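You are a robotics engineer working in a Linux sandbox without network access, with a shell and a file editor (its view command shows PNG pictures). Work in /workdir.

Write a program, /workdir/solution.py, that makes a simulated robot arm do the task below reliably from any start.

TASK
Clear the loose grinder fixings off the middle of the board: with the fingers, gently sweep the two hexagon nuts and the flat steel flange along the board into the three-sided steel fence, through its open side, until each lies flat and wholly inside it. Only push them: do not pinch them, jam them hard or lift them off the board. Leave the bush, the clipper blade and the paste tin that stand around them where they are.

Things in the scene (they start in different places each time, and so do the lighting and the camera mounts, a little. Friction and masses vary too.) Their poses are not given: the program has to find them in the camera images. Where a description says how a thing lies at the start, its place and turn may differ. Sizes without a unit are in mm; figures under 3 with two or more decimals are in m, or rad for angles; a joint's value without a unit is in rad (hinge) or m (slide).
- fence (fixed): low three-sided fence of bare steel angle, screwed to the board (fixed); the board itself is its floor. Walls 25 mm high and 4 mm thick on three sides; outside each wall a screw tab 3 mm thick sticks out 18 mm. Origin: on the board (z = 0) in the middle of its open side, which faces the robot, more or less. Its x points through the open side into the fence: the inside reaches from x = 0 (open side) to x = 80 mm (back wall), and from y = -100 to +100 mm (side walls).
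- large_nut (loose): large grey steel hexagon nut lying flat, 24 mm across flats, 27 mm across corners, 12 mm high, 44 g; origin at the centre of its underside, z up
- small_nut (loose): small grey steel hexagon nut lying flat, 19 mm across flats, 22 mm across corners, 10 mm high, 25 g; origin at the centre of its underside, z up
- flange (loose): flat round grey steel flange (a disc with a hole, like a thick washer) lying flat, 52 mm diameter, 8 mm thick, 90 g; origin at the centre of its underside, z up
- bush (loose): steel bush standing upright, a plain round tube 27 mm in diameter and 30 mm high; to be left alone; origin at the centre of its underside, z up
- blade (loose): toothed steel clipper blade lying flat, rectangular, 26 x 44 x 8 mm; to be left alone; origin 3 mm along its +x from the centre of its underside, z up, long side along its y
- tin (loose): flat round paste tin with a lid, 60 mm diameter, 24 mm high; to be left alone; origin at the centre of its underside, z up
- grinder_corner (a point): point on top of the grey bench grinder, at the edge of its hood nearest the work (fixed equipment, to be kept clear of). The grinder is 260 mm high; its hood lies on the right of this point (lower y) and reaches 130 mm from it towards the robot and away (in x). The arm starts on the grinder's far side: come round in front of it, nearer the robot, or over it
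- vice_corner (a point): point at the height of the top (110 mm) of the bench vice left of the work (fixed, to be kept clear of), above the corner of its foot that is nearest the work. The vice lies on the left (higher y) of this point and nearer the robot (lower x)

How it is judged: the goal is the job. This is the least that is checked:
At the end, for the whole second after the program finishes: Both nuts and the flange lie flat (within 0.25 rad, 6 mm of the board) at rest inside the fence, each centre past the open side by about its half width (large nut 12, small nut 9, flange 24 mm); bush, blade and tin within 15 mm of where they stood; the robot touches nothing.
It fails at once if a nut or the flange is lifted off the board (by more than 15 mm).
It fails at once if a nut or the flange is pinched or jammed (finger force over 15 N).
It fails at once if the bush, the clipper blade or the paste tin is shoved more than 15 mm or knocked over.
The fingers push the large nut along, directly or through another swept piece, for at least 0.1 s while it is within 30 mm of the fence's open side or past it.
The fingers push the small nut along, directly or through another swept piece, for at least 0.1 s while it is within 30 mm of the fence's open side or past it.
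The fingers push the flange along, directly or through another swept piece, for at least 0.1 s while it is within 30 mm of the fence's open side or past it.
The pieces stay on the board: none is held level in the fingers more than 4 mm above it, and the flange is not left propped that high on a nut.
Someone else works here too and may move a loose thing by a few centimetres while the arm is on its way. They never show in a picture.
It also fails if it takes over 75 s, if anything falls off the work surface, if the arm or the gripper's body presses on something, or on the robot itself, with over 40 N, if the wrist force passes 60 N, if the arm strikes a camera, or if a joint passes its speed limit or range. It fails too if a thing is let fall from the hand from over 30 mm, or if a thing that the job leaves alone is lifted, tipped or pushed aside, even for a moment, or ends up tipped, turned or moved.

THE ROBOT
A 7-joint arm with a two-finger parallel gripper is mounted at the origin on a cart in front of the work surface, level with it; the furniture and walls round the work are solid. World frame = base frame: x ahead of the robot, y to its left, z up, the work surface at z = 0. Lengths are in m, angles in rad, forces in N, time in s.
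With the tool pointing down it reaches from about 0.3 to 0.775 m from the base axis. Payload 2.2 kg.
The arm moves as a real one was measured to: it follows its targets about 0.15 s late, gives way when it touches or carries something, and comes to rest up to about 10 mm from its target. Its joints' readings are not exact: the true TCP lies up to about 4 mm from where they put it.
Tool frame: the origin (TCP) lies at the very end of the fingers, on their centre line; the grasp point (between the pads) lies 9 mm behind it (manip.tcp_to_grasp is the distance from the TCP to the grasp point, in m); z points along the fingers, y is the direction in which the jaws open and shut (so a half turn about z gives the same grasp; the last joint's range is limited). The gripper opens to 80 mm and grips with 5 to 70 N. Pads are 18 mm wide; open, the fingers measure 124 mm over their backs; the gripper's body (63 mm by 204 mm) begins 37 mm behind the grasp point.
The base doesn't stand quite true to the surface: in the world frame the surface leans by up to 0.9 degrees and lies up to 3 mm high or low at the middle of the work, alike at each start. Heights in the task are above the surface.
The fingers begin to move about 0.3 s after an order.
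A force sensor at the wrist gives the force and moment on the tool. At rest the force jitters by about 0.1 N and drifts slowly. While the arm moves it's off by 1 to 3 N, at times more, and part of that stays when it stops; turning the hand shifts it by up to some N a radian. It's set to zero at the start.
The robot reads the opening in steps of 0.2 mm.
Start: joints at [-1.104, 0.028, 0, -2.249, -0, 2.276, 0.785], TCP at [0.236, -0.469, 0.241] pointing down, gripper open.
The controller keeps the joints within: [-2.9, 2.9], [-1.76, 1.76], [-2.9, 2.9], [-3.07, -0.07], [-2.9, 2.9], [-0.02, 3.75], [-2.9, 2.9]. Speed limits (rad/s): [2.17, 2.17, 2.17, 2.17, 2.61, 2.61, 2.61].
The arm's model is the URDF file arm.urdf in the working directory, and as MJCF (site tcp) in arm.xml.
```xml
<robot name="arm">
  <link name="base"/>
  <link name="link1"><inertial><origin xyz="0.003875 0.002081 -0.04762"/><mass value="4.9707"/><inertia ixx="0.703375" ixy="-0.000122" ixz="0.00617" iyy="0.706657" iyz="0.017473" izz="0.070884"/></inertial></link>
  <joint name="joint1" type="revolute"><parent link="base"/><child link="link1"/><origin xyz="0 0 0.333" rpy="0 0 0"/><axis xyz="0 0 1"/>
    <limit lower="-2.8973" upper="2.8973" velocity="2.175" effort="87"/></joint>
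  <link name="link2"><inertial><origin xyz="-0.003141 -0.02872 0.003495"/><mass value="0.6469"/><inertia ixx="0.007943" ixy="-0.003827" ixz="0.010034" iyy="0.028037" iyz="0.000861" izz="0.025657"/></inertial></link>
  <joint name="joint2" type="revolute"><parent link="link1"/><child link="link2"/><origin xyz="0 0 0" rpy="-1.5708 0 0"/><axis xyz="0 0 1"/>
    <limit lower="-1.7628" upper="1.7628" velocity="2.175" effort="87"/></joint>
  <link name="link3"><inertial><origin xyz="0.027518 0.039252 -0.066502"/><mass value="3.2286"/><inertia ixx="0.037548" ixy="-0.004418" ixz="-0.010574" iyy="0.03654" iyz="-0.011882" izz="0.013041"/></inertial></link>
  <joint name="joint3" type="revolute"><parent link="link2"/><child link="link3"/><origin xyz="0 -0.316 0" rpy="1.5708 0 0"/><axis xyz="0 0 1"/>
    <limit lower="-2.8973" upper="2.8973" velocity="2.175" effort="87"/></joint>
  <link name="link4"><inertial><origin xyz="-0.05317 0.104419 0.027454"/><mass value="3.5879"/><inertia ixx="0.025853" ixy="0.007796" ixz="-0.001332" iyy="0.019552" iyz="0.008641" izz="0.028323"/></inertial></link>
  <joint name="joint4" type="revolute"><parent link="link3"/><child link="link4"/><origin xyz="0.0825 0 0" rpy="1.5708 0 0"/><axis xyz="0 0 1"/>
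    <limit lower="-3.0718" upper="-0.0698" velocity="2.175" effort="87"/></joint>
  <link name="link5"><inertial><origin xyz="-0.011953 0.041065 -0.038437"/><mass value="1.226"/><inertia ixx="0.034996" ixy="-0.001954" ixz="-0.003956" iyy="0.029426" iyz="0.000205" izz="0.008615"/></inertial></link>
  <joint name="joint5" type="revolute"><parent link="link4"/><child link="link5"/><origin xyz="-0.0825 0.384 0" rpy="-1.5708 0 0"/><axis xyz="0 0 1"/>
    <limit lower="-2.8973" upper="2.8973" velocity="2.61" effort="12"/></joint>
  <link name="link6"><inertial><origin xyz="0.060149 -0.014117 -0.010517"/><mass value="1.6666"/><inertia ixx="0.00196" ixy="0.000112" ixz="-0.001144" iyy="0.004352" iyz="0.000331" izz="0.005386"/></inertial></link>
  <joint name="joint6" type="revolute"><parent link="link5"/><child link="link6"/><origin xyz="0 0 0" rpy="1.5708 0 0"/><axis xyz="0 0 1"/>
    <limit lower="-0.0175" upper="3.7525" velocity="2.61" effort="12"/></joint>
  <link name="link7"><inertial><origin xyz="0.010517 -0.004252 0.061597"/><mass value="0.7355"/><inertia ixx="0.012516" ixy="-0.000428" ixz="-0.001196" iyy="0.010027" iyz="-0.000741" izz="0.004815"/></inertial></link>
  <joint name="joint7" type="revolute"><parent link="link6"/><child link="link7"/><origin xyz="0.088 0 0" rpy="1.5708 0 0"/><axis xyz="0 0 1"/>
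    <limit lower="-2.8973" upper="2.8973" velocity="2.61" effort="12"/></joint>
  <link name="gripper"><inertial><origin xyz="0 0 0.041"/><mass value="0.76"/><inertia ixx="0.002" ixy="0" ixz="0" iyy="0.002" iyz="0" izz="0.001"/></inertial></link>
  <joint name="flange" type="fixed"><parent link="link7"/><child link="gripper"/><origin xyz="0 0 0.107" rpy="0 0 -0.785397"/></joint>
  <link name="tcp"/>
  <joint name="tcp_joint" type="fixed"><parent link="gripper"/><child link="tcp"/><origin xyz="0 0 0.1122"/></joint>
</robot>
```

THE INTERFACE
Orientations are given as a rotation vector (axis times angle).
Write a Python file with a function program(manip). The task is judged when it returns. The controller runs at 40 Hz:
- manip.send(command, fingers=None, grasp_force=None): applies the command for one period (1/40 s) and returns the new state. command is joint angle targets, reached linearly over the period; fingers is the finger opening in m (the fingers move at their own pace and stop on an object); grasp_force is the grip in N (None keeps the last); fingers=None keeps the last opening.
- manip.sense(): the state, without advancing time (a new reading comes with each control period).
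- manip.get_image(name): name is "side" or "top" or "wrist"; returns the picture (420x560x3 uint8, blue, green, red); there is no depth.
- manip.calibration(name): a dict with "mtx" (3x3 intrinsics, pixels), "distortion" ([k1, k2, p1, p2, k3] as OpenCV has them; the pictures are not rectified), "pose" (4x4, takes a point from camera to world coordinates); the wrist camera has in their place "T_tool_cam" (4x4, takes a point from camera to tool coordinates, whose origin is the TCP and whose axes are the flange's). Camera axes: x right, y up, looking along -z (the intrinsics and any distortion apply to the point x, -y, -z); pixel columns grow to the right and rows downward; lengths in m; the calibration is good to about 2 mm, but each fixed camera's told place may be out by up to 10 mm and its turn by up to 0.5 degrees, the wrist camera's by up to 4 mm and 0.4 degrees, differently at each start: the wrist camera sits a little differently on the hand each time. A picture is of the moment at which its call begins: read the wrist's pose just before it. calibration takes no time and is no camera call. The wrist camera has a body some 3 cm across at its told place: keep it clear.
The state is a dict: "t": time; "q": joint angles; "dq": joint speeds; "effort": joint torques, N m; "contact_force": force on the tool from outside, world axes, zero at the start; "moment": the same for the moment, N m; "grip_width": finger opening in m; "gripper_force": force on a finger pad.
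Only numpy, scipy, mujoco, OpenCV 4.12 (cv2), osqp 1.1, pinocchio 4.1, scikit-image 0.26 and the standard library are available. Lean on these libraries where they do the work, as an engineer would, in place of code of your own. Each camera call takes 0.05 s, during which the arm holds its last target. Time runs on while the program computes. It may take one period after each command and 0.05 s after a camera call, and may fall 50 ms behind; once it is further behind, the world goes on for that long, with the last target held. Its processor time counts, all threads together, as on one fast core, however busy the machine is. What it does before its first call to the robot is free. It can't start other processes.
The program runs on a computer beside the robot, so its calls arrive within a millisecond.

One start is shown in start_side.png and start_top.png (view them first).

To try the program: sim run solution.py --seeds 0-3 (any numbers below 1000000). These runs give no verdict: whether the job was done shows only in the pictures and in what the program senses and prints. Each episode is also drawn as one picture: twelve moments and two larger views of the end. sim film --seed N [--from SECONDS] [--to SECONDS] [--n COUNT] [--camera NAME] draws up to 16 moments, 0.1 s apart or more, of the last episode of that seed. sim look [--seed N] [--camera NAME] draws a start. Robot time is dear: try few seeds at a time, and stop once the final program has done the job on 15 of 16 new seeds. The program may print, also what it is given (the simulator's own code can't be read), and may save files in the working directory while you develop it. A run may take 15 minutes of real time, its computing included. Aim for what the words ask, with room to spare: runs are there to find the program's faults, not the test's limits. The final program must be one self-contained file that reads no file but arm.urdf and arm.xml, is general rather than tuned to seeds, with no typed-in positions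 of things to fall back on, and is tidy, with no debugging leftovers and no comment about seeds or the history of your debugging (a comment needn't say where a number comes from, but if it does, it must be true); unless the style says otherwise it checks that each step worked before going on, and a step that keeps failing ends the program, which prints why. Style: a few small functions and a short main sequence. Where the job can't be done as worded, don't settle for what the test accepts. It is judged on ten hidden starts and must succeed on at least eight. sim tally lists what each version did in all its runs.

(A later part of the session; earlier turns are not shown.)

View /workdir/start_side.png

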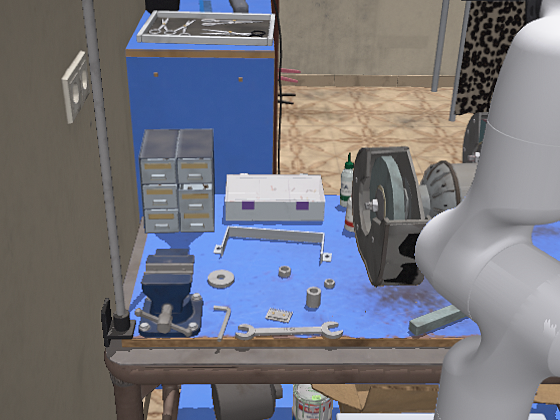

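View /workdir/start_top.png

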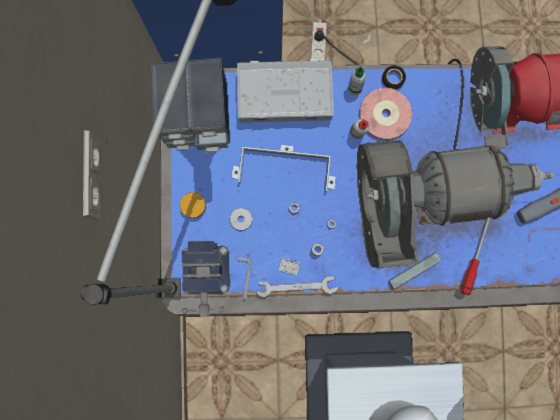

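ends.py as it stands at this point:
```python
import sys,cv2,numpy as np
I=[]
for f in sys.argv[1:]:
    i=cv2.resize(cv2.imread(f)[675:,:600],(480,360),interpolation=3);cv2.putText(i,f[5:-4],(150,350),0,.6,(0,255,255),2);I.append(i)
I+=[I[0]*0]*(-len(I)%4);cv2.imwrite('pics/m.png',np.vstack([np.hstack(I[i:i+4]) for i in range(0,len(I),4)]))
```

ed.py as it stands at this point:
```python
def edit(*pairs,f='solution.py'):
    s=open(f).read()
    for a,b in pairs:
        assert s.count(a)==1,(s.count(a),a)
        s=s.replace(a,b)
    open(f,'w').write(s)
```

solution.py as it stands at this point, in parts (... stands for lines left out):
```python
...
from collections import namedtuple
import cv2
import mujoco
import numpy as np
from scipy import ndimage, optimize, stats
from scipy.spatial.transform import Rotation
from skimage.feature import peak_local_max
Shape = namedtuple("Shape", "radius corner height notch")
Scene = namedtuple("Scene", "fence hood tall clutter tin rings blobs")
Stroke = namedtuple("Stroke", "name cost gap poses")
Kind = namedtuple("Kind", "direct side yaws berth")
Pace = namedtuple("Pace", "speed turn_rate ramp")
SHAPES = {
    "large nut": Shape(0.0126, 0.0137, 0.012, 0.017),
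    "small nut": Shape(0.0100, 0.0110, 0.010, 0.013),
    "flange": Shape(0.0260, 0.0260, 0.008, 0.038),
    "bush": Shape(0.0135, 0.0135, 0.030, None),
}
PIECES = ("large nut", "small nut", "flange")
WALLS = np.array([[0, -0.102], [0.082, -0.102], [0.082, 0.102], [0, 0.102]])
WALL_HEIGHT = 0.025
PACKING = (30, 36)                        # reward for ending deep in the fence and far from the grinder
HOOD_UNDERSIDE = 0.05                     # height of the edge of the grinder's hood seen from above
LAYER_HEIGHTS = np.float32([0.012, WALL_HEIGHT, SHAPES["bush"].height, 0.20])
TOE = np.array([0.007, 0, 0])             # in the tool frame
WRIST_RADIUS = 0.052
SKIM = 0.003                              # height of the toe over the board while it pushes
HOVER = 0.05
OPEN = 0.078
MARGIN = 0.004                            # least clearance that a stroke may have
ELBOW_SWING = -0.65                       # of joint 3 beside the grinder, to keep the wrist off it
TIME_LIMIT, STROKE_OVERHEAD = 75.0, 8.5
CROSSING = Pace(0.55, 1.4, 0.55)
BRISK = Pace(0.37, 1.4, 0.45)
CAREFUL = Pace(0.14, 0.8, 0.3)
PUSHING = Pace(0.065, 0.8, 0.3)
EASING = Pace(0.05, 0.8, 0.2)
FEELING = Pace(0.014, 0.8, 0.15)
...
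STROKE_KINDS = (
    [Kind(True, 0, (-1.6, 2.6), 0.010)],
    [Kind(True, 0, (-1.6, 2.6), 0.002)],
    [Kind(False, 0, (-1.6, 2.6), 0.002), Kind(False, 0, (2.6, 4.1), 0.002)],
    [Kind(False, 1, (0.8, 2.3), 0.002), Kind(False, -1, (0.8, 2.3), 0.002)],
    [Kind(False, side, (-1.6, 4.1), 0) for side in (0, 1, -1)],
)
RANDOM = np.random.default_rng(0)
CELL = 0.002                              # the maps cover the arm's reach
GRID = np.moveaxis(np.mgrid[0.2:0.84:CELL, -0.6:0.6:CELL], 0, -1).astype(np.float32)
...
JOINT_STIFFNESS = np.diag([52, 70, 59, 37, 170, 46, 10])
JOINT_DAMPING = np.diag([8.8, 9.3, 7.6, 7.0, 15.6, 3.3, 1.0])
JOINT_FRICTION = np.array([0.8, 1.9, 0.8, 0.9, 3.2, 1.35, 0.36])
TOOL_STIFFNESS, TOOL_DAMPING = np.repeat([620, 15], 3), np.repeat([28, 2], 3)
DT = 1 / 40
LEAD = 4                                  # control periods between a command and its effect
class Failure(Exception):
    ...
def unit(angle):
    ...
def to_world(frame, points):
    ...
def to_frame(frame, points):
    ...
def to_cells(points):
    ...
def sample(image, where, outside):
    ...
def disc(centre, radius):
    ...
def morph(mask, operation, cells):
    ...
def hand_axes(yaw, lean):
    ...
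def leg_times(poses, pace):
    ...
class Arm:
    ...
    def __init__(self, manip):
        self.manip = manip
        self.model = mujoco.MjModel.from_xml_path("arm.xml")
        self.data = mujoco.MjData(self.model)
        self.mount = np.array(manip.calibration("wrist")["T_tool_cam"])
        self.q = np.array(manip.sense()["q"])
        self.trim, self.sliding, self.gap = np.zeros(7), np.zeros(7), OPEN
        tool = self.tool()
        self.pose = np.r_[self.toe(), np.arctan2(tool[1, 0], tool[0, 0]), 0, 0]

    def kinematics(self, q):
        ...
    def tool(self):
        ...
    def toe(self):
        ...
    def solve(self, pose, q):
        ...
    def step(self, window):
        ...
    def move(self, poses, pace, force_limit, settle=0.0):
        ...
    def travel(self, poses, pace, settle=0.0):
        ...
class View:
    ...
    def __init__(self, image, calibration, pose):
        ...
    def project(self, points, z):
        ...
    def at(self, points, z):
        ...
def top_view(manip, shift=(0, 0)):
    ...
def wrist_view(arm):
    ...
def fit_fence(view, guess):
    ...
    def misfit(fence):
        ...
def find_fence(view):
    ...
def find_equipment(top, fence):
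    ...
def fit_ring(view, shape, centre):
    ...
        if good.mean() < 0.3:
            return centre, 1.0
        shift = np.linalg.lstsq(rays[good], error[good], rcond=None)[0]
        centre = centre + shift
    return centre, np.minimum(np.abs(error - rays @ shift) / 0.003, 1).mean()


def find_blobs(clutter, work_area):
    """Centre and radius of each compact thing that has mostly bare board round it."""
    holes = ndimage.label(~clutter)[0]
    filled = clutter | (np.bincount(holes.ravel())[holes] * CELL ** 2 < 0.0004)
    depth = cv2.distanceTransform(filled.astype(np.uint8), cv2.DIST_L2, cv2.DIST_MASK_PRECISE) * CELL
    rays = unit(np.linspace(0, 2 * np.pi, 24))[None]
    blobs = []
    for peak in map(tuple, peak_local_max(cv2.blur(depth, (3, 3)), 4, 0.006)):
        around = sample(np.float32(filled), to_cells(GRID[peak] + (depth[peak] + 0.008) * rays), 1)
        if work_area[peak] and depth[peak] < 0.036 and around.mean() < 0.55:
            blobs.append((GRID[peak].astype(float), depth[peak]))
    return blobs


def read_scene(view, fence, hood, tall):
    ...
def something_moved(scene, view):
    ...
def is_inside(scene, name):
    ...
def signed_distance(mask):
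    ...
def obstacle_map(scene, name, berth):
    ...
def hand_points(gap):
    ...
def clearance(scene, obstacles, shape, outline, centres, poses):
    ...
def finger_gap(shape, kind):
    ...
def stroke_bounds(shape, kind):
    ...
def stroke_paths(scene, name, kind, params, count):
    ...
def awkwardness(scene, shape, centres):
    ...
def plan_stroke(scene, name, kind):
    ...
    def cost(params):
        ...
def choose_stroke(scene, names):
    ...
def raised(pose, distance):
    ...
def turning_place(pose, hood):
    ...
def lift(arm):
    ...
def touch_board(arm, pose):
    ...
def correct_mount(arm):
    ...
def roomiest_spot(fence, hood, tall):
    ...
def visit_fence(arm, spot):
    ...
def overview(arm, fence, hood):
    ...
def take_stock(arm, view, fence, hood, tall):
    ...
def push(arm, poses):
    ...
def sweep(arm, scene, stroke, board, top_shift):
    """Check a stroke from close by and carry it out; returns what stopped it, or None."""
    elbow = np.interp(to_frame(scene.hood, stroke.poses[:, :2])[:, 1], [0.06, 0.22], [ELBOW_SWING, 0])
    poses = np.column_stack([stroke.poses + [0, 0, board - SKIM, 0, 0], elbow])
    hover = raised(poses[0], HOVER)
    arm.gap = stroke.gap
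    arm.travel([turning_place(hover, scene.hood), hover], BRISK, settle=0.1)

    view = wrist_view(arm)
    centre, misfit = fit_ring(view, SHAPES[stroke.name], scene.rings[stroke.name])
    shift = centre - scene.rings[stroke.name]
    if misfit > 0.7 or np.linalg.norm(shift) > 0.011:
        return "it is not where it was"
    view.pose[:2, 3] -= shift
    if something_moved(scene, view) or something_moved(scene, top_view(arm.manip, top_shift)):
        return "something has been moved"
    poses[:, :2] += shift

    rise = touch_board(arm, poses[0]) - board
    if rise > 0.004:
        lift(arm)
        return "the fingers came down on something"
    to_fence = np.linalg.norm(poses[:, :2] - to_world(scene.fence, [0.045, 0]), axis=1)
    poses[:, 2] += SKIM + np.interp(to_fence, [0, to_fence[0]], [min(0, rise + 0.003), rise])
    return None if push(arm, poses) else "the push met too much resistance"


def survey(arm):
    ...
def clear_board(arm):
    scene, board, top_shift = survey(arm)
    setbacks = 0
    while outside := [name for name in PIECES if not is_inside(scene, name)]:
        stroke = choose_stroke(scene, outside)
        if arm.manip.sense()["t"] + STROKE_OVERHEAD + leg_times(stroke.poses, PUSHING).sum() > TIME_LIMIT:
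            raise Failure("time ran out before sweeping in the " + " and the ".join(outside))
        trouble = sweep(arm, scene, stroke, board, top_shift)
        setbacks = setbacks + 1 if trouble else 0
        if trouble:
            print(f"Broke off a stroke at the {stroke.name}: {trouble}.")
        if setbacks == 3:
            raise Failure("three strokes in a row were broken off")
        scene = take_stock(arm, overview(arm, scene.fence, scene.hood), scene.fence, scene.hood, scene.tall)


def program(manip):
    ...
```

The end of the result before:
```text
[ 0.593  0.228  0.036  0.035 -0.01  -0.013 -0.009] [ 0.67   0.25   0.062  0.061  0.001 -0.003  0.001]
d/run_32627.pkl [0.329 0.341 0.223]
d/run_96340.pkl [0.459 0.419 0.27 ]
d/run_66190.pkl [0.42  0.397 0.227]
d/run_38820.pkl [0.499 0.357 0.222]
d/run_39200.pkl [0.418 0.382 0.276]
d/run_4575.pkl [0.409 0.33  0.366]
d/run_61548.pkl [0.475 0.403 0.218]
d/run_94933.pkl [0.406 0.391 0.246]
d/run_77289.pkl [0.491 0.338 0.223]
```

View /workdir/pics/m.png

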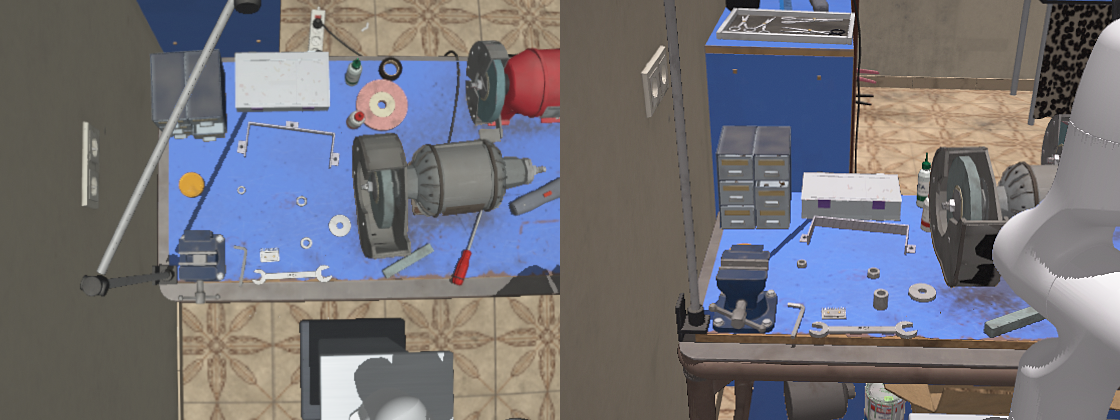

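```bash
cd /workdir; sim run solution.py --seeds 2001,2004,3000-3005 | tee out.txt | grep -v -E 'drawn|printed'; python ends.py $(awk '/drawn/{print $NF}' out.txt | sed 's#/workdir/##')
```

View /workdir/pics/m.png

```text
seed 2001: ran (44.99 s, 2.09 s of it while the program computed)
  peaks (forces smoothed over 0.04 s; joint_speed as a share of its limit): {'wrist_N': 6.03, 'joint_speed': 0.68}
    Both nuts and the flange lie inside the fence.
seed 2004: ran (45.93 s, 2.15 s of it while the program computed)
  peaks (forces smoothed over 0.04 s; joint_speed as a share of its limit): {'wrist_N': 6.14, 'joint_speed': 0.62}; upsets: ['large_nut was moved 35 mm at 2.7 s']
    Both nuts and the flange lie inside the fence.
seed 3000: ran (44.99 s, 2.02 s of it while the program computed)
  peaks (forces smoothed over 0.04 s; joint_speed as a share of its limit): {'wrist_N': 5.26, 'joint_speed': 0.67}; upsets: ['large_nut was moved 17 mm at 2.7 s']
    Both nuts and the flange lie inside the fence.
seed 3001: ran (70.43 s, 4.78 s of it while the program computed)
  peaks (forces smoothed over 0.04 s; joint_speed as a share of its limit): {'wrist_N': 6.17, 'joint_speed': 0.68}
    Both nuts and the flange lie inside the fence.
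seed 3002: ran (44.44 s, 2.04 s of it while the program computed)
  peaks (forces smoothed over 0.04 s; joint_speed as a share of its limit): {'wrist_N': 4.84, 'joint_speed': 0.67}
    Both nuts and the flange lie inside the fence.
seed 3003: ran (46.17 s, 1.47 s of it while the program computed)
  peaks (forces smoothed over 0.04 s; joint_speed as a share of its limit): {'wrist_N': 6.25, 'joint_speed': 0.66}
    Both nuts and the flange lie inside the fence.
seed 3004: ran (58.99 s, 5.64 s of it while the program computed)
  peaks (forces smoothed over 0.04 s; joint_speed as a share of its limit): {'wrist_N': 6.66, 'joint_speed': 0.77}
    Broke off a stroke at the small nut: it is not where it was.
    Broke off a stroke at the small nut: it is not where it was.
    Broke off a stroke at the small nut: it is not where it was.
    Stopped: three strokes in a row were broken off.
seed 3005: ran (57.53 s, 3.33 s of it while the program computed)
  peaks (forces smoothed over 0.04 s; joint_speed as a share of its limit): {'wrist_N': 6.05, 'joint_speed': 0.64}; upsets: ['large_nut was moved 35 mm at 2.7 s']
    Both nuts and the flange lie inside the fence.
8 run
```

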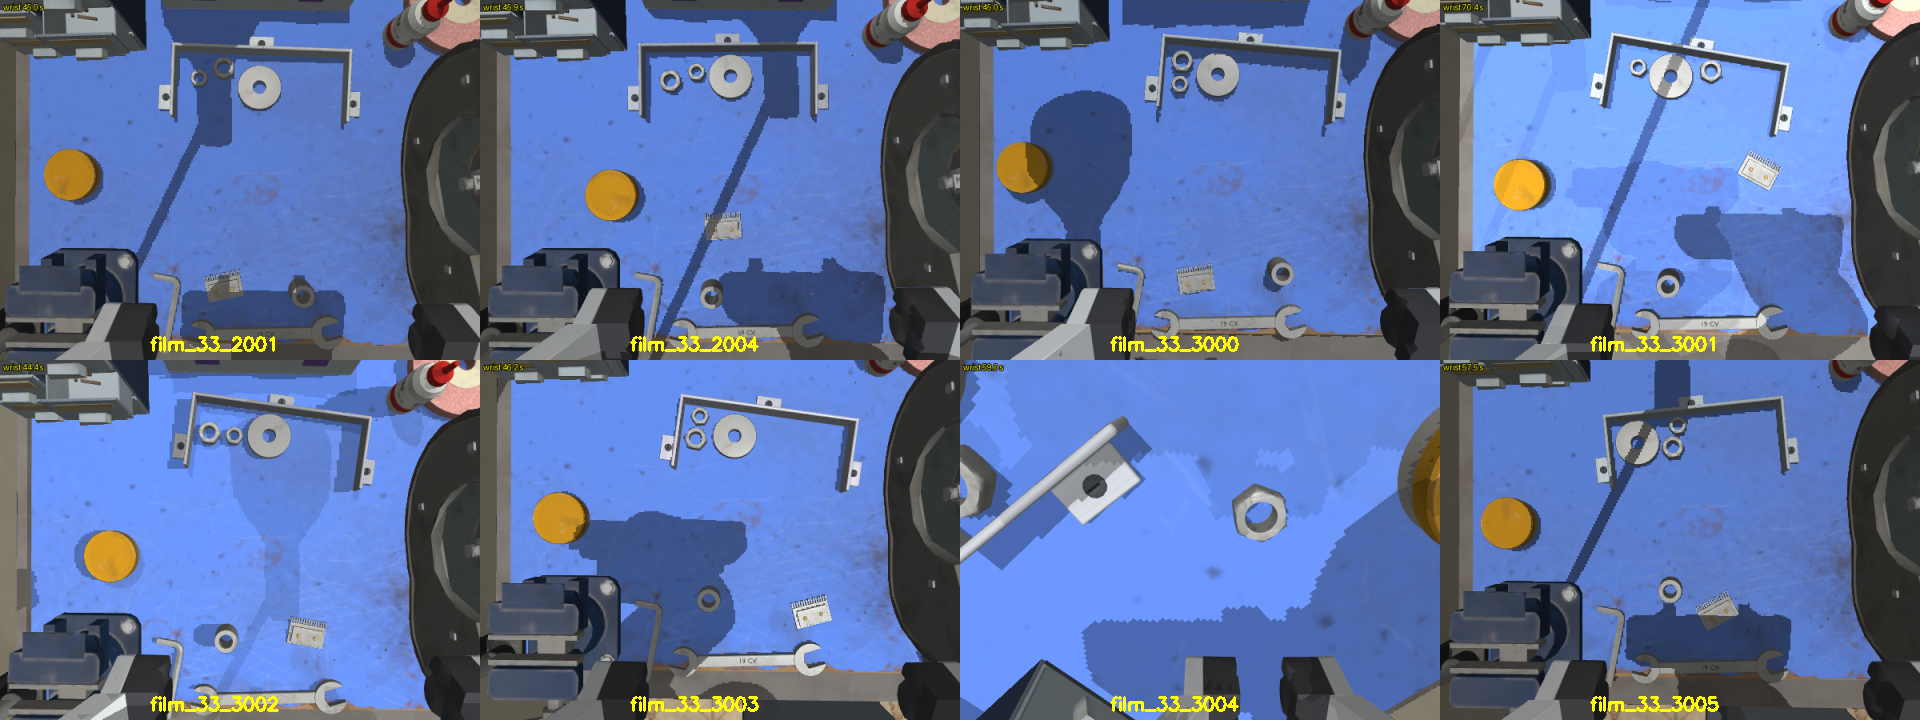

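```bash
cd /workdir; sed 's/setbacks == 3/setbacks == 1/' solution.py | cat - hook.py > dev.py; sim run dev.py --seeds 3004 | tee out.txt; python - <<E
import pickle,numpy as np,cv2,solution as S
np.set_printoptions(precision=2,suppress=True,linewidth=200)
L=pickle.load(open('d/run_$(awk '/ id /{print $2}' out.txt).pkl','rb'));sc=S.Scene(*L['scenes'][-1][2]);v=S.View(*L['views'][-1][1:]);c=sc.rings['small nut']
for d in np.mgrid[-1:2,-1:2].reshape(2,-1).T*.005:
    p,m=S.fit_ring(v,S.SHAPES['small nut'],c+d);print(d*1e3,(p-c)*1e3,m)
im=L['views'][-1][1].copy()
for z in(0,.01):cv2.polylines(im,[np.int32(v.project(c+.01*S.unit(np.linspace(0,6.3,30)),z))],True,(0,0,255))
cv2.polylines(im,[np.int32(v.project(S.to_world(sc.fence,[[0,.102],[.04,.102]]),.025))],False,(0,0,255))
cv2.imwrite('pics/m.png',np.hstack([im,cv2.applyColorMap(np.uint8(np.clip(v.steel*200,0,255)),2)]))
E
```

View /workdir/pics/m.png

```text
seed 3004: ran (39.97 s, 2.72 s of it while the program computed)
  peaks (forces smoothed over 0.04 s; joint_speed as a share of its limit): {'wrist_N': 6.79, 'joint_speed': 0.76}
  printed:
       5.3 touch 0.8 shift 
       mount [ 1.5 -1.7  0.6]
    8.4 l[-98.3 -65. ] s[-20.6 159. ] f[-116.4   53.7] b[-143.9  -33.6]
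       9.1 large nut 0.017 [76.4  6.3 33.6  0.4] d=91
       13.6 touch -0.7 shift [-6.2 -1.2]
    21.4 l[61.9 82. ] s[-20.7 158.9] f[-116.4   53.6] b[-143.9  -33.7]
       21.9 flange 0.038 [-66.    0.4   3.7   3.5] d=211
       26.2 touch -1.1 shift [-5.7 -3. ]
    33.5 l[62.2 82.2] s[-20.4 159.2] f[49.1 38.6] b[-143.7  -33.6]
       34.6 small nut 0.014949999999999998 [229.2   3.7 231.2   0.3] d=302
    Broke off a stroke at the small nut: it is not where it was.
    Stopped: three strokes in a row were broken off.
    id 23260
seed 3004 drawn, picture: /workdir/pics/film_34_3004.png
1 run
[-5. -5.] [-8.61 -4.16] 0.1566438558445564
[-5.  0.] [-8.62 -4.15] 0.15686192786553205
[-5.  5.] [-4.3   8.75] 1.0
[ 0. -5.] [-8.61 -4.15] 0.1584326405739675
[0. 0.] [1.9  3.08] 1.0
[0. 5.] [-2.84  8.42] 1.0
[ 5. -5.] [ 5. -5.] 1.0
[5. 0.] [5. 0.] 1.0
[5. 5.] [5. 5.] 1.0
```

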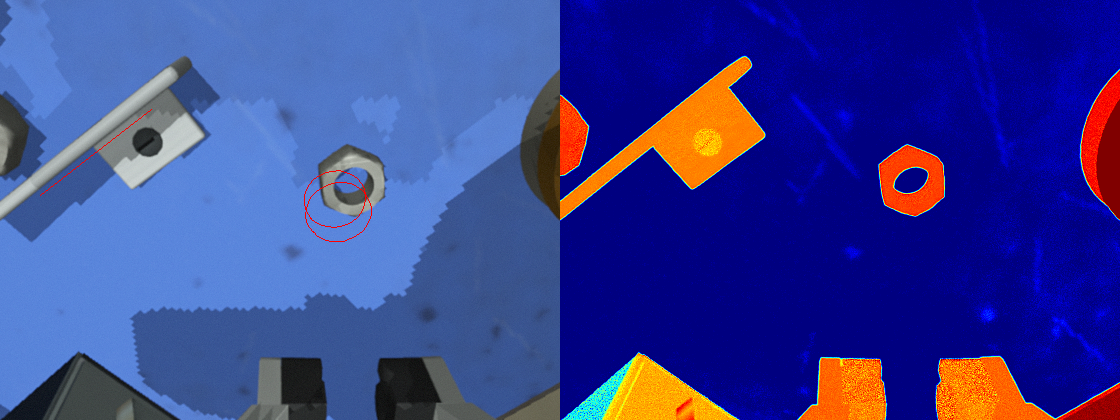

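```bash
cd /workdir; python - <<'E'
from ed import edit
edit(('''def find_blobs(''','''def refind(view, name, expected):
    """How far from its expected place a piece is seen; None if it is not thereabouts."""
    starts = expected + np.mgrid[-1:2, -1:2].reshape(2, -1).T * 0.006
    centre, misfit = min((fit_ring(view, SHAPES[name], start) for start in starts), key=lambda fit: fit[1])
    return centre - expected if misfit < 0.7 and np.linalg.norm(centre - expected) < 0.013 else None


def find_blobs('''),
('''    centre, misfit = fit_ring(view, SHAPES[stroke.name], scene.rings[stroke.name])
    shift = centre - scene.rings[stroke.name]
    if misfit > 0.7 or np.linalg.norm(shift) > 0.011:
        return "it is not where it was"
    view.pose[:2, 3] -= shift
''','''    shift = refind(view, stroke.name, scene.rings[stroke.name] + arm.offset)
    if shift is None:
        return "it is not where it was"
    view.pose[:2, 3] -= arm.offset + shift
'''),
("stroke.poses + [0, 0, board","stroke.poses + [*arm.offset, board"),
("    poses[:, :2] += shift\n","    poses[:, :2] += shift\n    arm.offset += shift\n"),
('''        tool = self.tool()
        self.pose''','''        self.offset = np.zeros(2)         # from a place in the overview to the same place seen close by
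        tool = self.tool()
        self.pose'''))
E
sim run solution.py --seeds 3004,4000-4007 | tee out.txt | grep -v -E 'drawn|printed'; python ends.py $(awk '/drawn/{print $NF}' out.txt | sed 's#/workdir/##')
```

View /workdir/pics/m.png

```text
seed 3004: ran (62.17 s, 3.07 s of it while the program computed)
  peaks (forces smoothed over 0.04 s; joint_speed as a share of its limit): {'wrist_N': 6.7, 'joint_speed': 0.77}
    Both nuts and the flange lie inside the fence.
seed 4000: ran (45.76 s, 1.61 s of it while the program computed)
  peaks (forces smoothed over 0.04 s; joint_speed as a share of its limit): {'wrist_N': 6.35, 'joint_speed': 0.68}; upsets: ['large_nut was moved 28 mm at 2.9 s']
    Both nuts and the flange lie inside the fence.
seed 4001: ran (43.31 s, 1.58 s of it while the program computed)
  peaks (forces smoothed over 0.04 s; joint_speed as a share of its limit): {'wrist_N': 6.79, 'joint_speed': 0.62}
    Both nuts and the flange lie inside the fence.
seed 4002: ran (46.44 s, 1.69 s of it while the program computed)
  peaks (forces smoothed over 0.04 s; joint_speed as a share of its limit): {'wrist_N': 5.37, 'joint_speed': 0.66}; upsets: ['large_nut was moved 17 mm at 2.6 s']
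    Both nuts and the flange lie inside the fence.
seed 4003: ran (44.93 s, 1.61 s of it while the program computed)
  peaks (forces smoothed over 0.04 s; joint_speed as a share of its limit): {'wrist_N': 6.37, 'joint_speed': 0.71}
    Both nuts and the flange lie inside the fence.
seed 4004: ran (44.57 s, 2.04 s of it while the program computed)
  peaks (forces smoothed over 0.04 s; joint_speed as a share of its limit): {'wrist_N': 5.52, 'joint_speed': 0.64}; upsets: ['large_nut was moved 32 mm at 2.8 s']
    Both nuts and the flange lie inside the fence.
seed 4005: ran (47.09 s, 1.59 s of it while the program computed)
  peaks (forces smoothed over 0.04 s; joint_speed as a share of its limit): {'wrist_N': 5.36, 'joint_speed': 0.69}
    Both nuts and the flange lie inside the fence.
seed 4006: ran (44.4 s, 1.43 s of it while the program computed)
  peaks (forces smoothed over 0.04 s; joint_speed as a share of its limit): {'wrist_N': 6.13, 'joint_speed': 0.66}
    Both nuts and the flange lie inside the fence.
seed 4007: ran (45.81 s, 2.11 s of it while the program computed)
  peaks (forces smoothed over 0.04 s; joint_speed as a share of its limit): {'wrist_N': 6.15, 'joint_speed': 0.66}; upsets: ['large_nut was moved 26 mm at 2.8 s']
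    Both nuts and the flange lie inside the fence.
9 run
```

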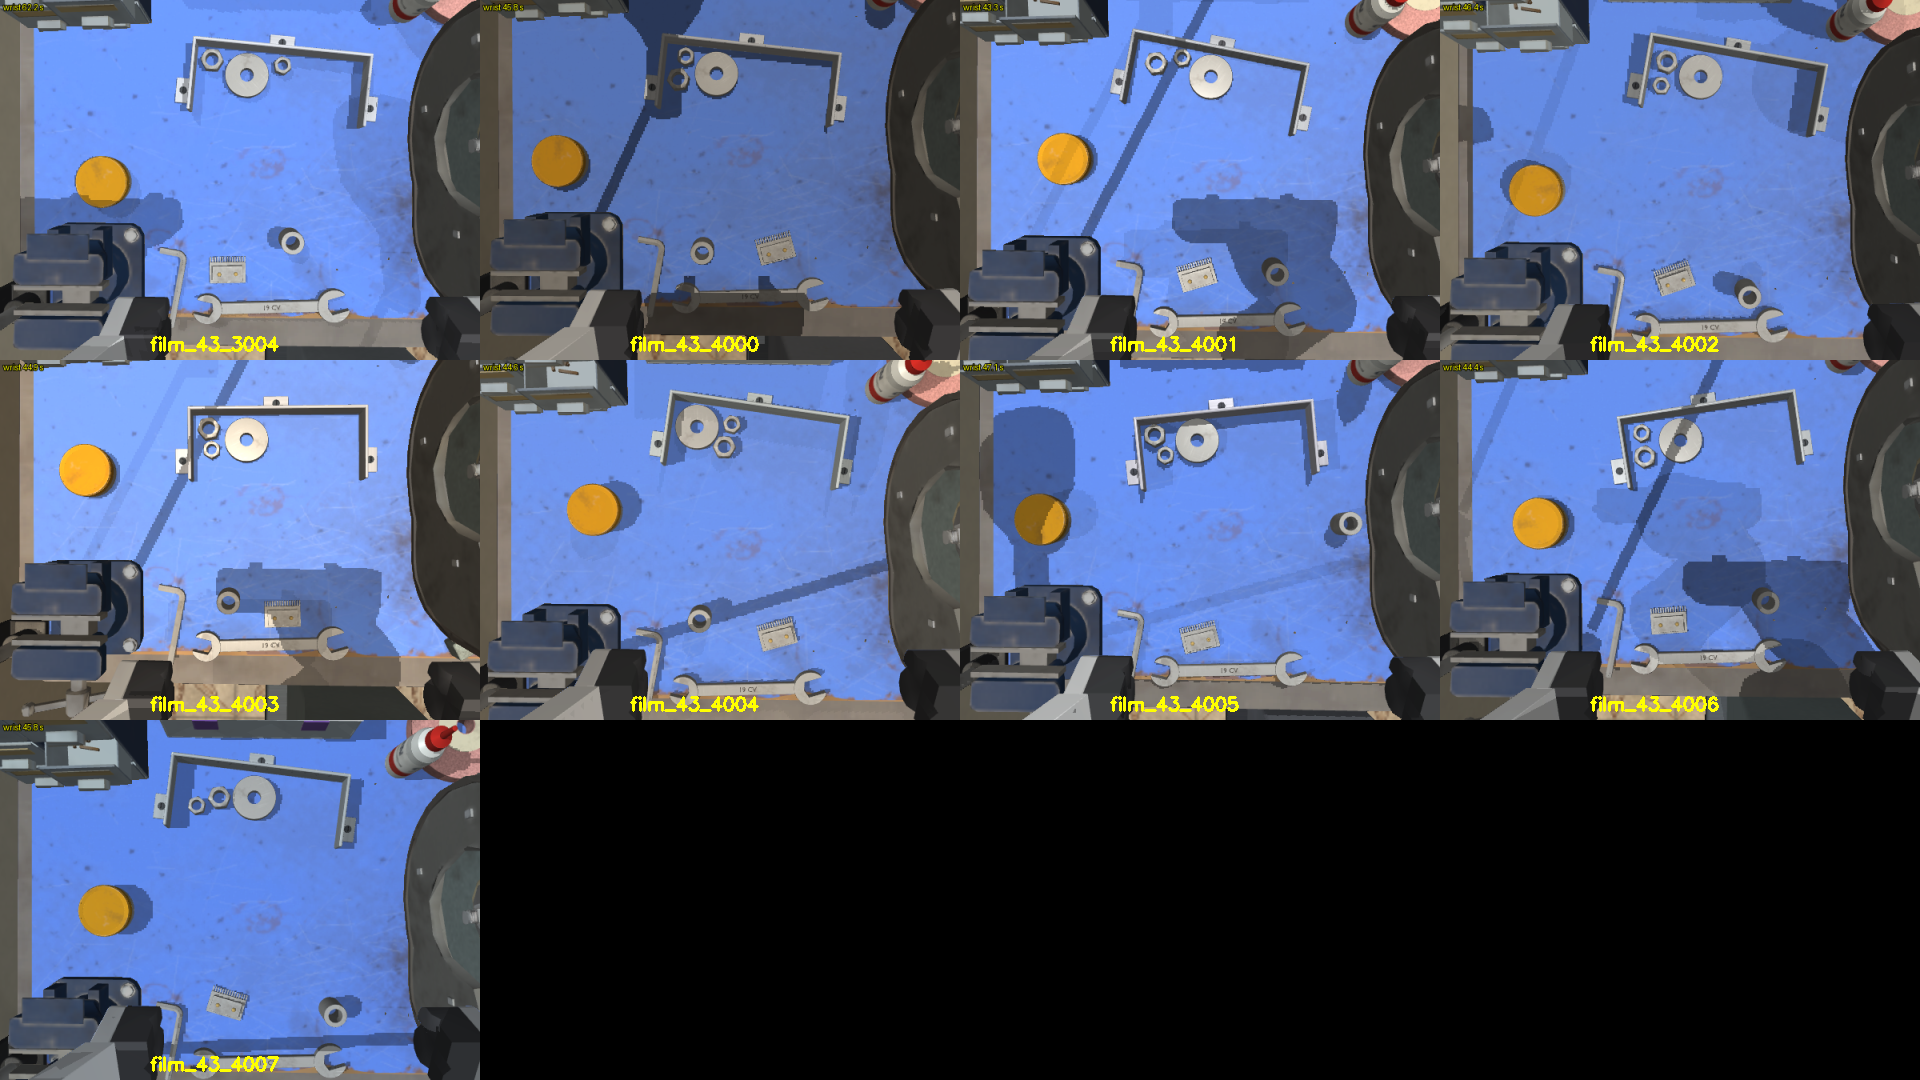

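```bash
cd /workdir; sim run solution.py --seeds 4008-4015 | tee out.txt | grep -v -E 'drawn|printed'; python ends.py $(awk '/drawn/{print $NF}' out.txt | sed 's#/workdir/##'); sim tally; grep -n '#' solution.py | grep -v -- '-----'
```

View /workdir/pics/m.png

```text
seed 4008: ran (45.2 s, 1.97 s of it while the program computed)
  peaks (forces smoothed over 0.04 s; joint_speed as a share of its limit): {'wrist_N': 5.74, 'joint_speed': 0.67}; upsets: ['large_nut was moved 23 mm at 2.9 s']
    Both nuts and the flange lie inside the fence.
seed 4009: ran (73.97 s, 4.94 s of it while the program computed)
  peaks (forces smoothed over 0.04 s; joint_speed as a share of its limit): {'wrist_N': 7.64, 'joint_speed': 0.77}
    Both nuts and the flange lie inside the fence.
seed 4010: ran (45.28 s, 2.03 s of it while the program computed)
  peaks (forces smoothed over 0.04 s; joint_speed as a share of its limit): {'wrist_N': 6.26, 'joint_speed': 0.66}; upsets: ['large_nut was moved 19 mm at 2.7 s']
    Both nuts and the flange lie inside the fence.
seed 4011: ran (46.07 s, 1.79 s of it while the program computed)
  peaks (forces smoothed over 0.04 s; joint_speed as a share of its limit): {'wrist_N': 5.72, 'joint_speed': 0.68}; upsets: ['large_nut was moved 21 mm at 2.8 s']
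    Both nuts and the flange lie inside the fence.
seed 4012: ran (43.04 s, 1.54 s of it while the program computed)
  peaks (forces smoothed over 0.04 s; joint_speed as a share of its limit): {'wrist_N': 5.13, 'joint_speed': 0.65}
    Both nuts and the flange lie inside the fence.
seed 4013: ran (58.08 s, 3.26 s of it while the program computed)
  peaks (forces smoothed over 0.04 s; joint_speed as a share of its limit): {'wrist_N': 5.23, 'joint_speed': 0.69}
    Stopped: could not see the large nut.
seed 4014: ran (57.71 s, 5.41 s of it while the program computed)
  peaks (forces smoothed over 0.04 s; joint_speed as a share of its limit): {'wrist_N': 5.64, 'joint_speed': 0.72}; upsets: ['large_nut was moved 34 mm at 2.7 s']
    Stopped: there is no room to push the flange.
seed 4015: ran (46.23 s, 1.72 s of it while the program computed)
  peaks (forces smoothed over 0.04 s; joint_speed as a share of its limit): {'wrist_N': 7.26, 'joint_speed': 0.73}
    Both nuts and the flange lie inside the fence.
8 run
version 1, p0.py: 3 runs, on seeds 1-3; peak wrist force 0 N, highest fall 0 mm, largest shift of a thing to be left alone 0 mm
version 2, p1.py: 1 runs, on seeds 3; peak wrist force 7 N, highest fall 0 mm, largest shift of a thing to be left alone 0 mm
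version 3, dev.py: 1 runs, on seeds 0; peak wrist force 13 N, highest fall 0 mm, largest shift of a thing to be left alone 0 mm
version 4, p2.py: 1 runs, on seeds 0; peak wrist force 9 N, highest fall 0 mm, largest shift of a thing to be left alone 0 mm
version 5, dev.py: 4 runs, on seeds 0,3,143,178; peak wrist force 11 N, highest fall 0 mm, largest shift of a thing to be left alone 0 mm
version 6, dev.py: 3 runs, on seeds 3,114,143; peak wrist force 9 N, highest fall 0 mm, largest shift of a thing to be left alone 0 mm
version 7, dev.py: 4 runs, on seeds 130,164,169,179; peak wrist force 7 N, highest fall 0 mm, largest shift of a thing to be left alone 0 mm
version 8, solution.py: 8 runs, on seeds 2000-2007; peak wrist force 22 N, highest fall 0 mm, largest shift of a thing to be left alone 0 mm
version 9, solution.py: 8 runs, on seeds 2001,2004,3000-3005; peak wrist force 7 N, highest fall 0 mm, largest shift of a thing to be left alone 0 mm
version 10, dev.py: 1 runs, on seeds 3004; peak wrist force 7 N, highest fall 0 mm, largest shift of a thing to be left alone 0 mm
version 11, solution.py as it stands: 17 runs, on seeds 3004,4000-4015; peak wrist force 8 N, highest fall 0 mm, largest shift of a thing to be left alone 0 mm
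31:PACKING = (30, 36)                        # reward for ending deep in the fence and far from the grinder
32:HOOD_UNDERSIDE = 0.05                     # height of the edge of the grinder's hood seen from above
35:TOE = np.array([0.007, 0, 0])             # in the tool frame
37:SKIM = 0.003                              # height of the toe over the board while it pushes
40:MARGIN = 0.004                            # least clearance that a stroke may have
41:ELBOW_SWING = -0.65                       # of joint 3 beside the grinder, to keep the wrist off it
51:# In order of preference: into the fence, then to a better place. Side 0 is the notch, +1 or -1 a pad.
61:CELL = 0.002                              # the maps cover the arm's reach
64:# The arm's response to its targets, fitted to recorded motions.
70:LEAD = 4                                  # control periods between a command and its effect
135:        self.offset = np.zeros(2)         # from a place in the overview to the same place seen close by
215:        blue = np.where(blue > 245, np.maximum(blue, 3 * green - 2 * red), blue)    # overexposed board
294:    return hood, bulky & np.all(to_frame(hood, GRID) > [0, 0.03], -1)    # not the bench's edge or the hood
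416:    piece += np.maximum(MARGIN + 0.002 - piece[:, :1], 0)      # it may start close to something
```

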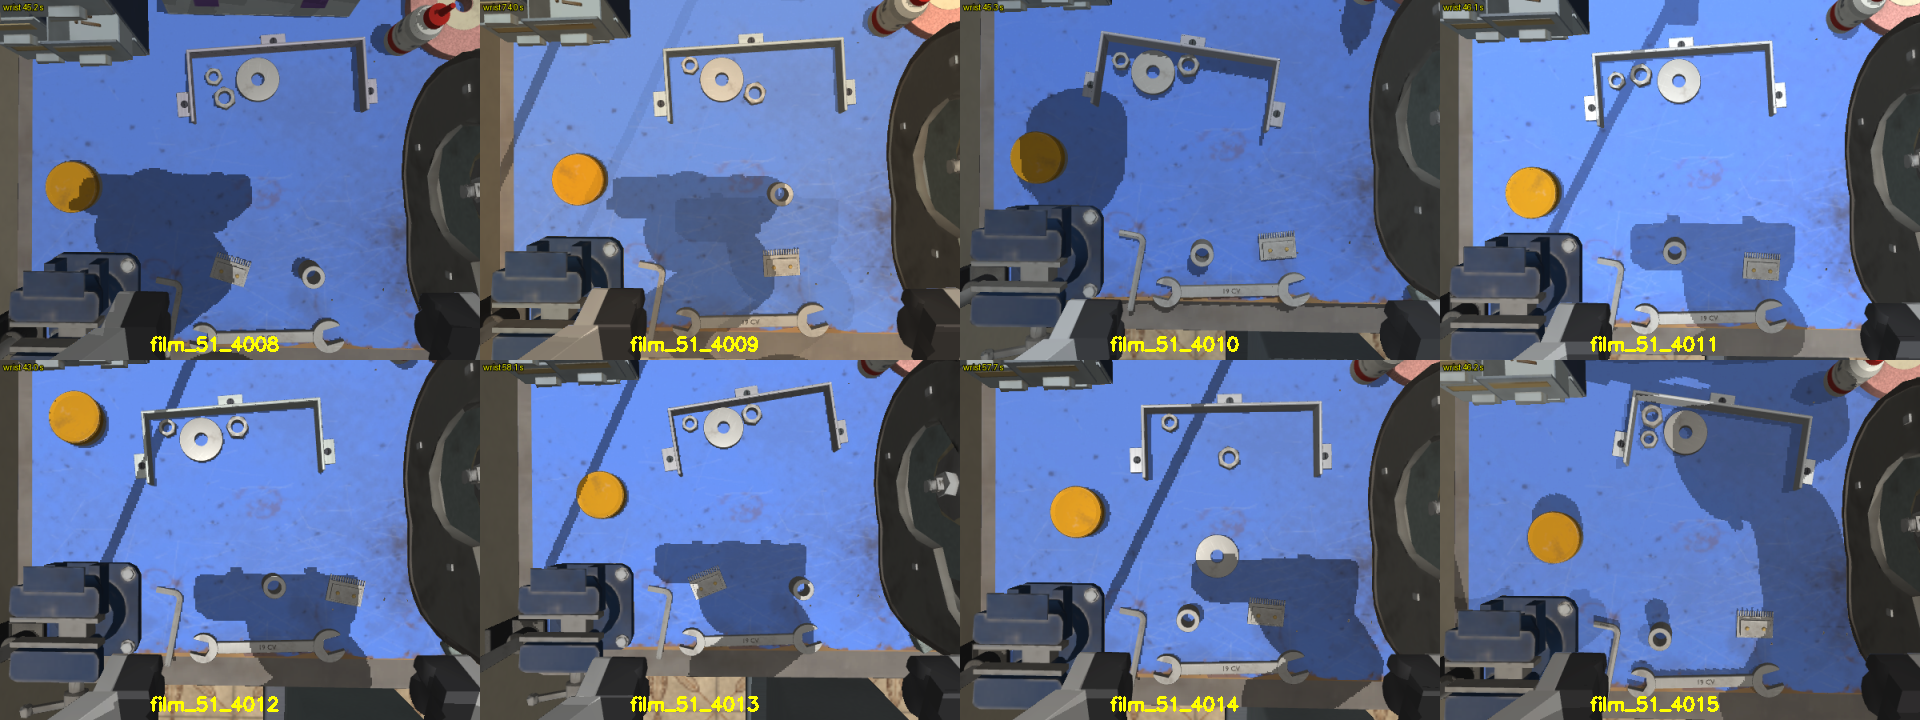

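View /workdir/pics/film_51_4013.png

View /workdir/pics/film_51_4014.png

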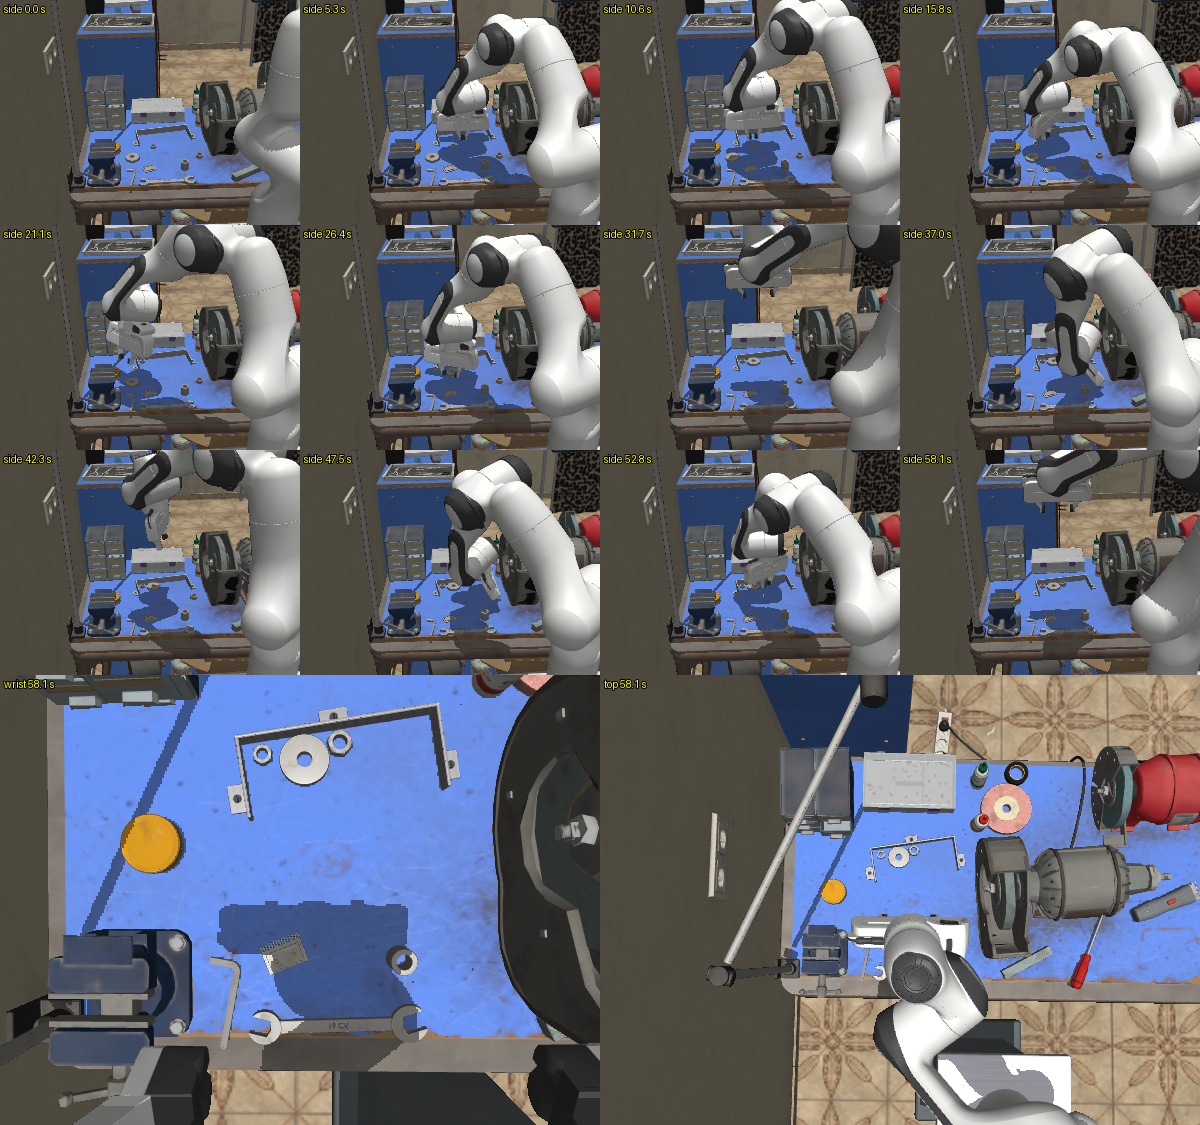

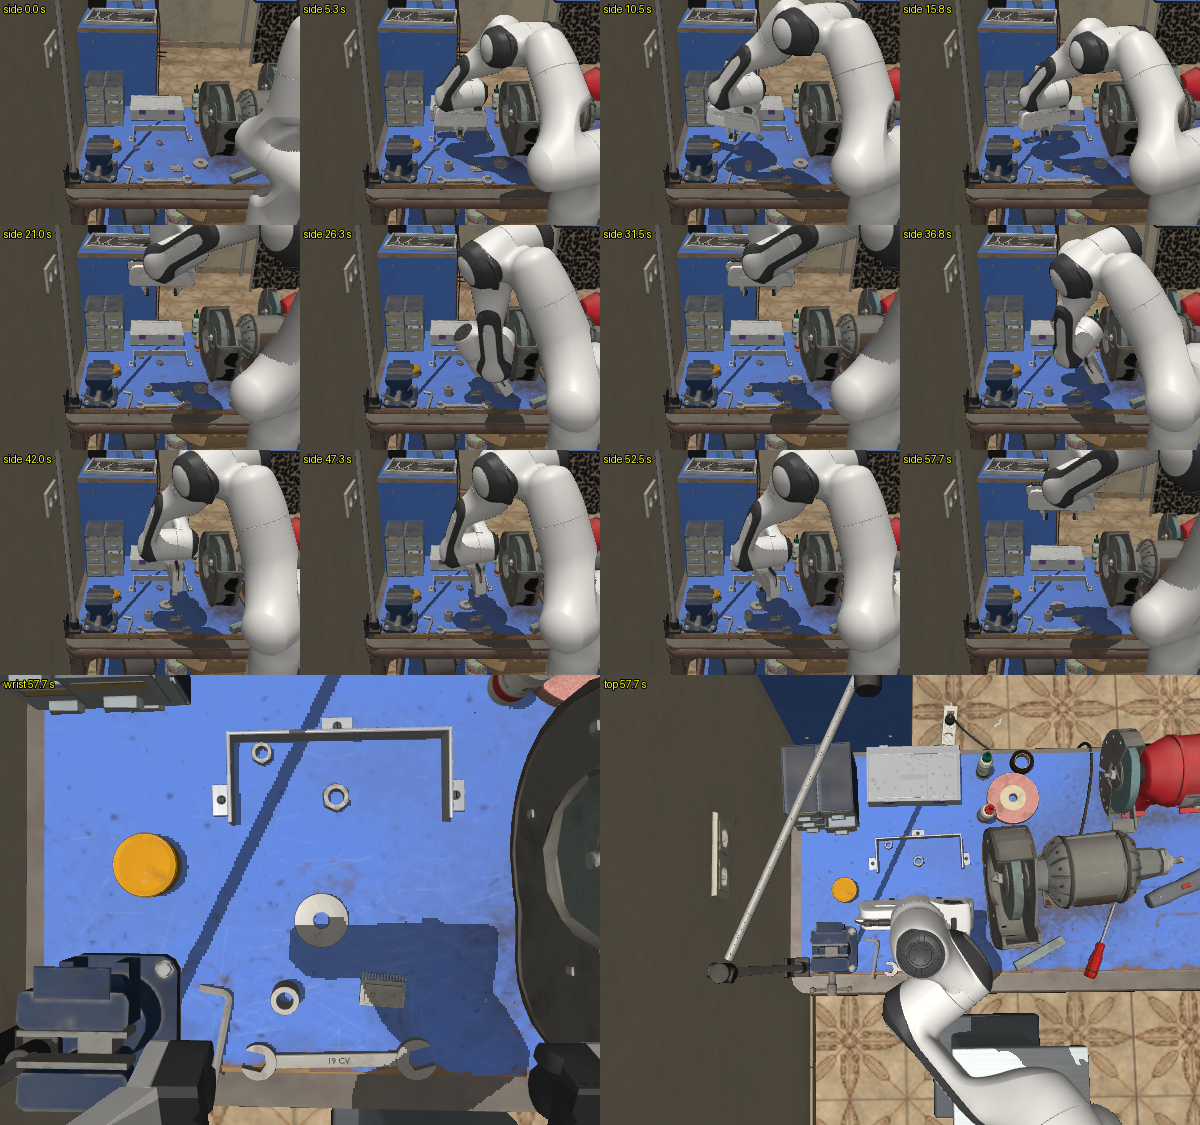

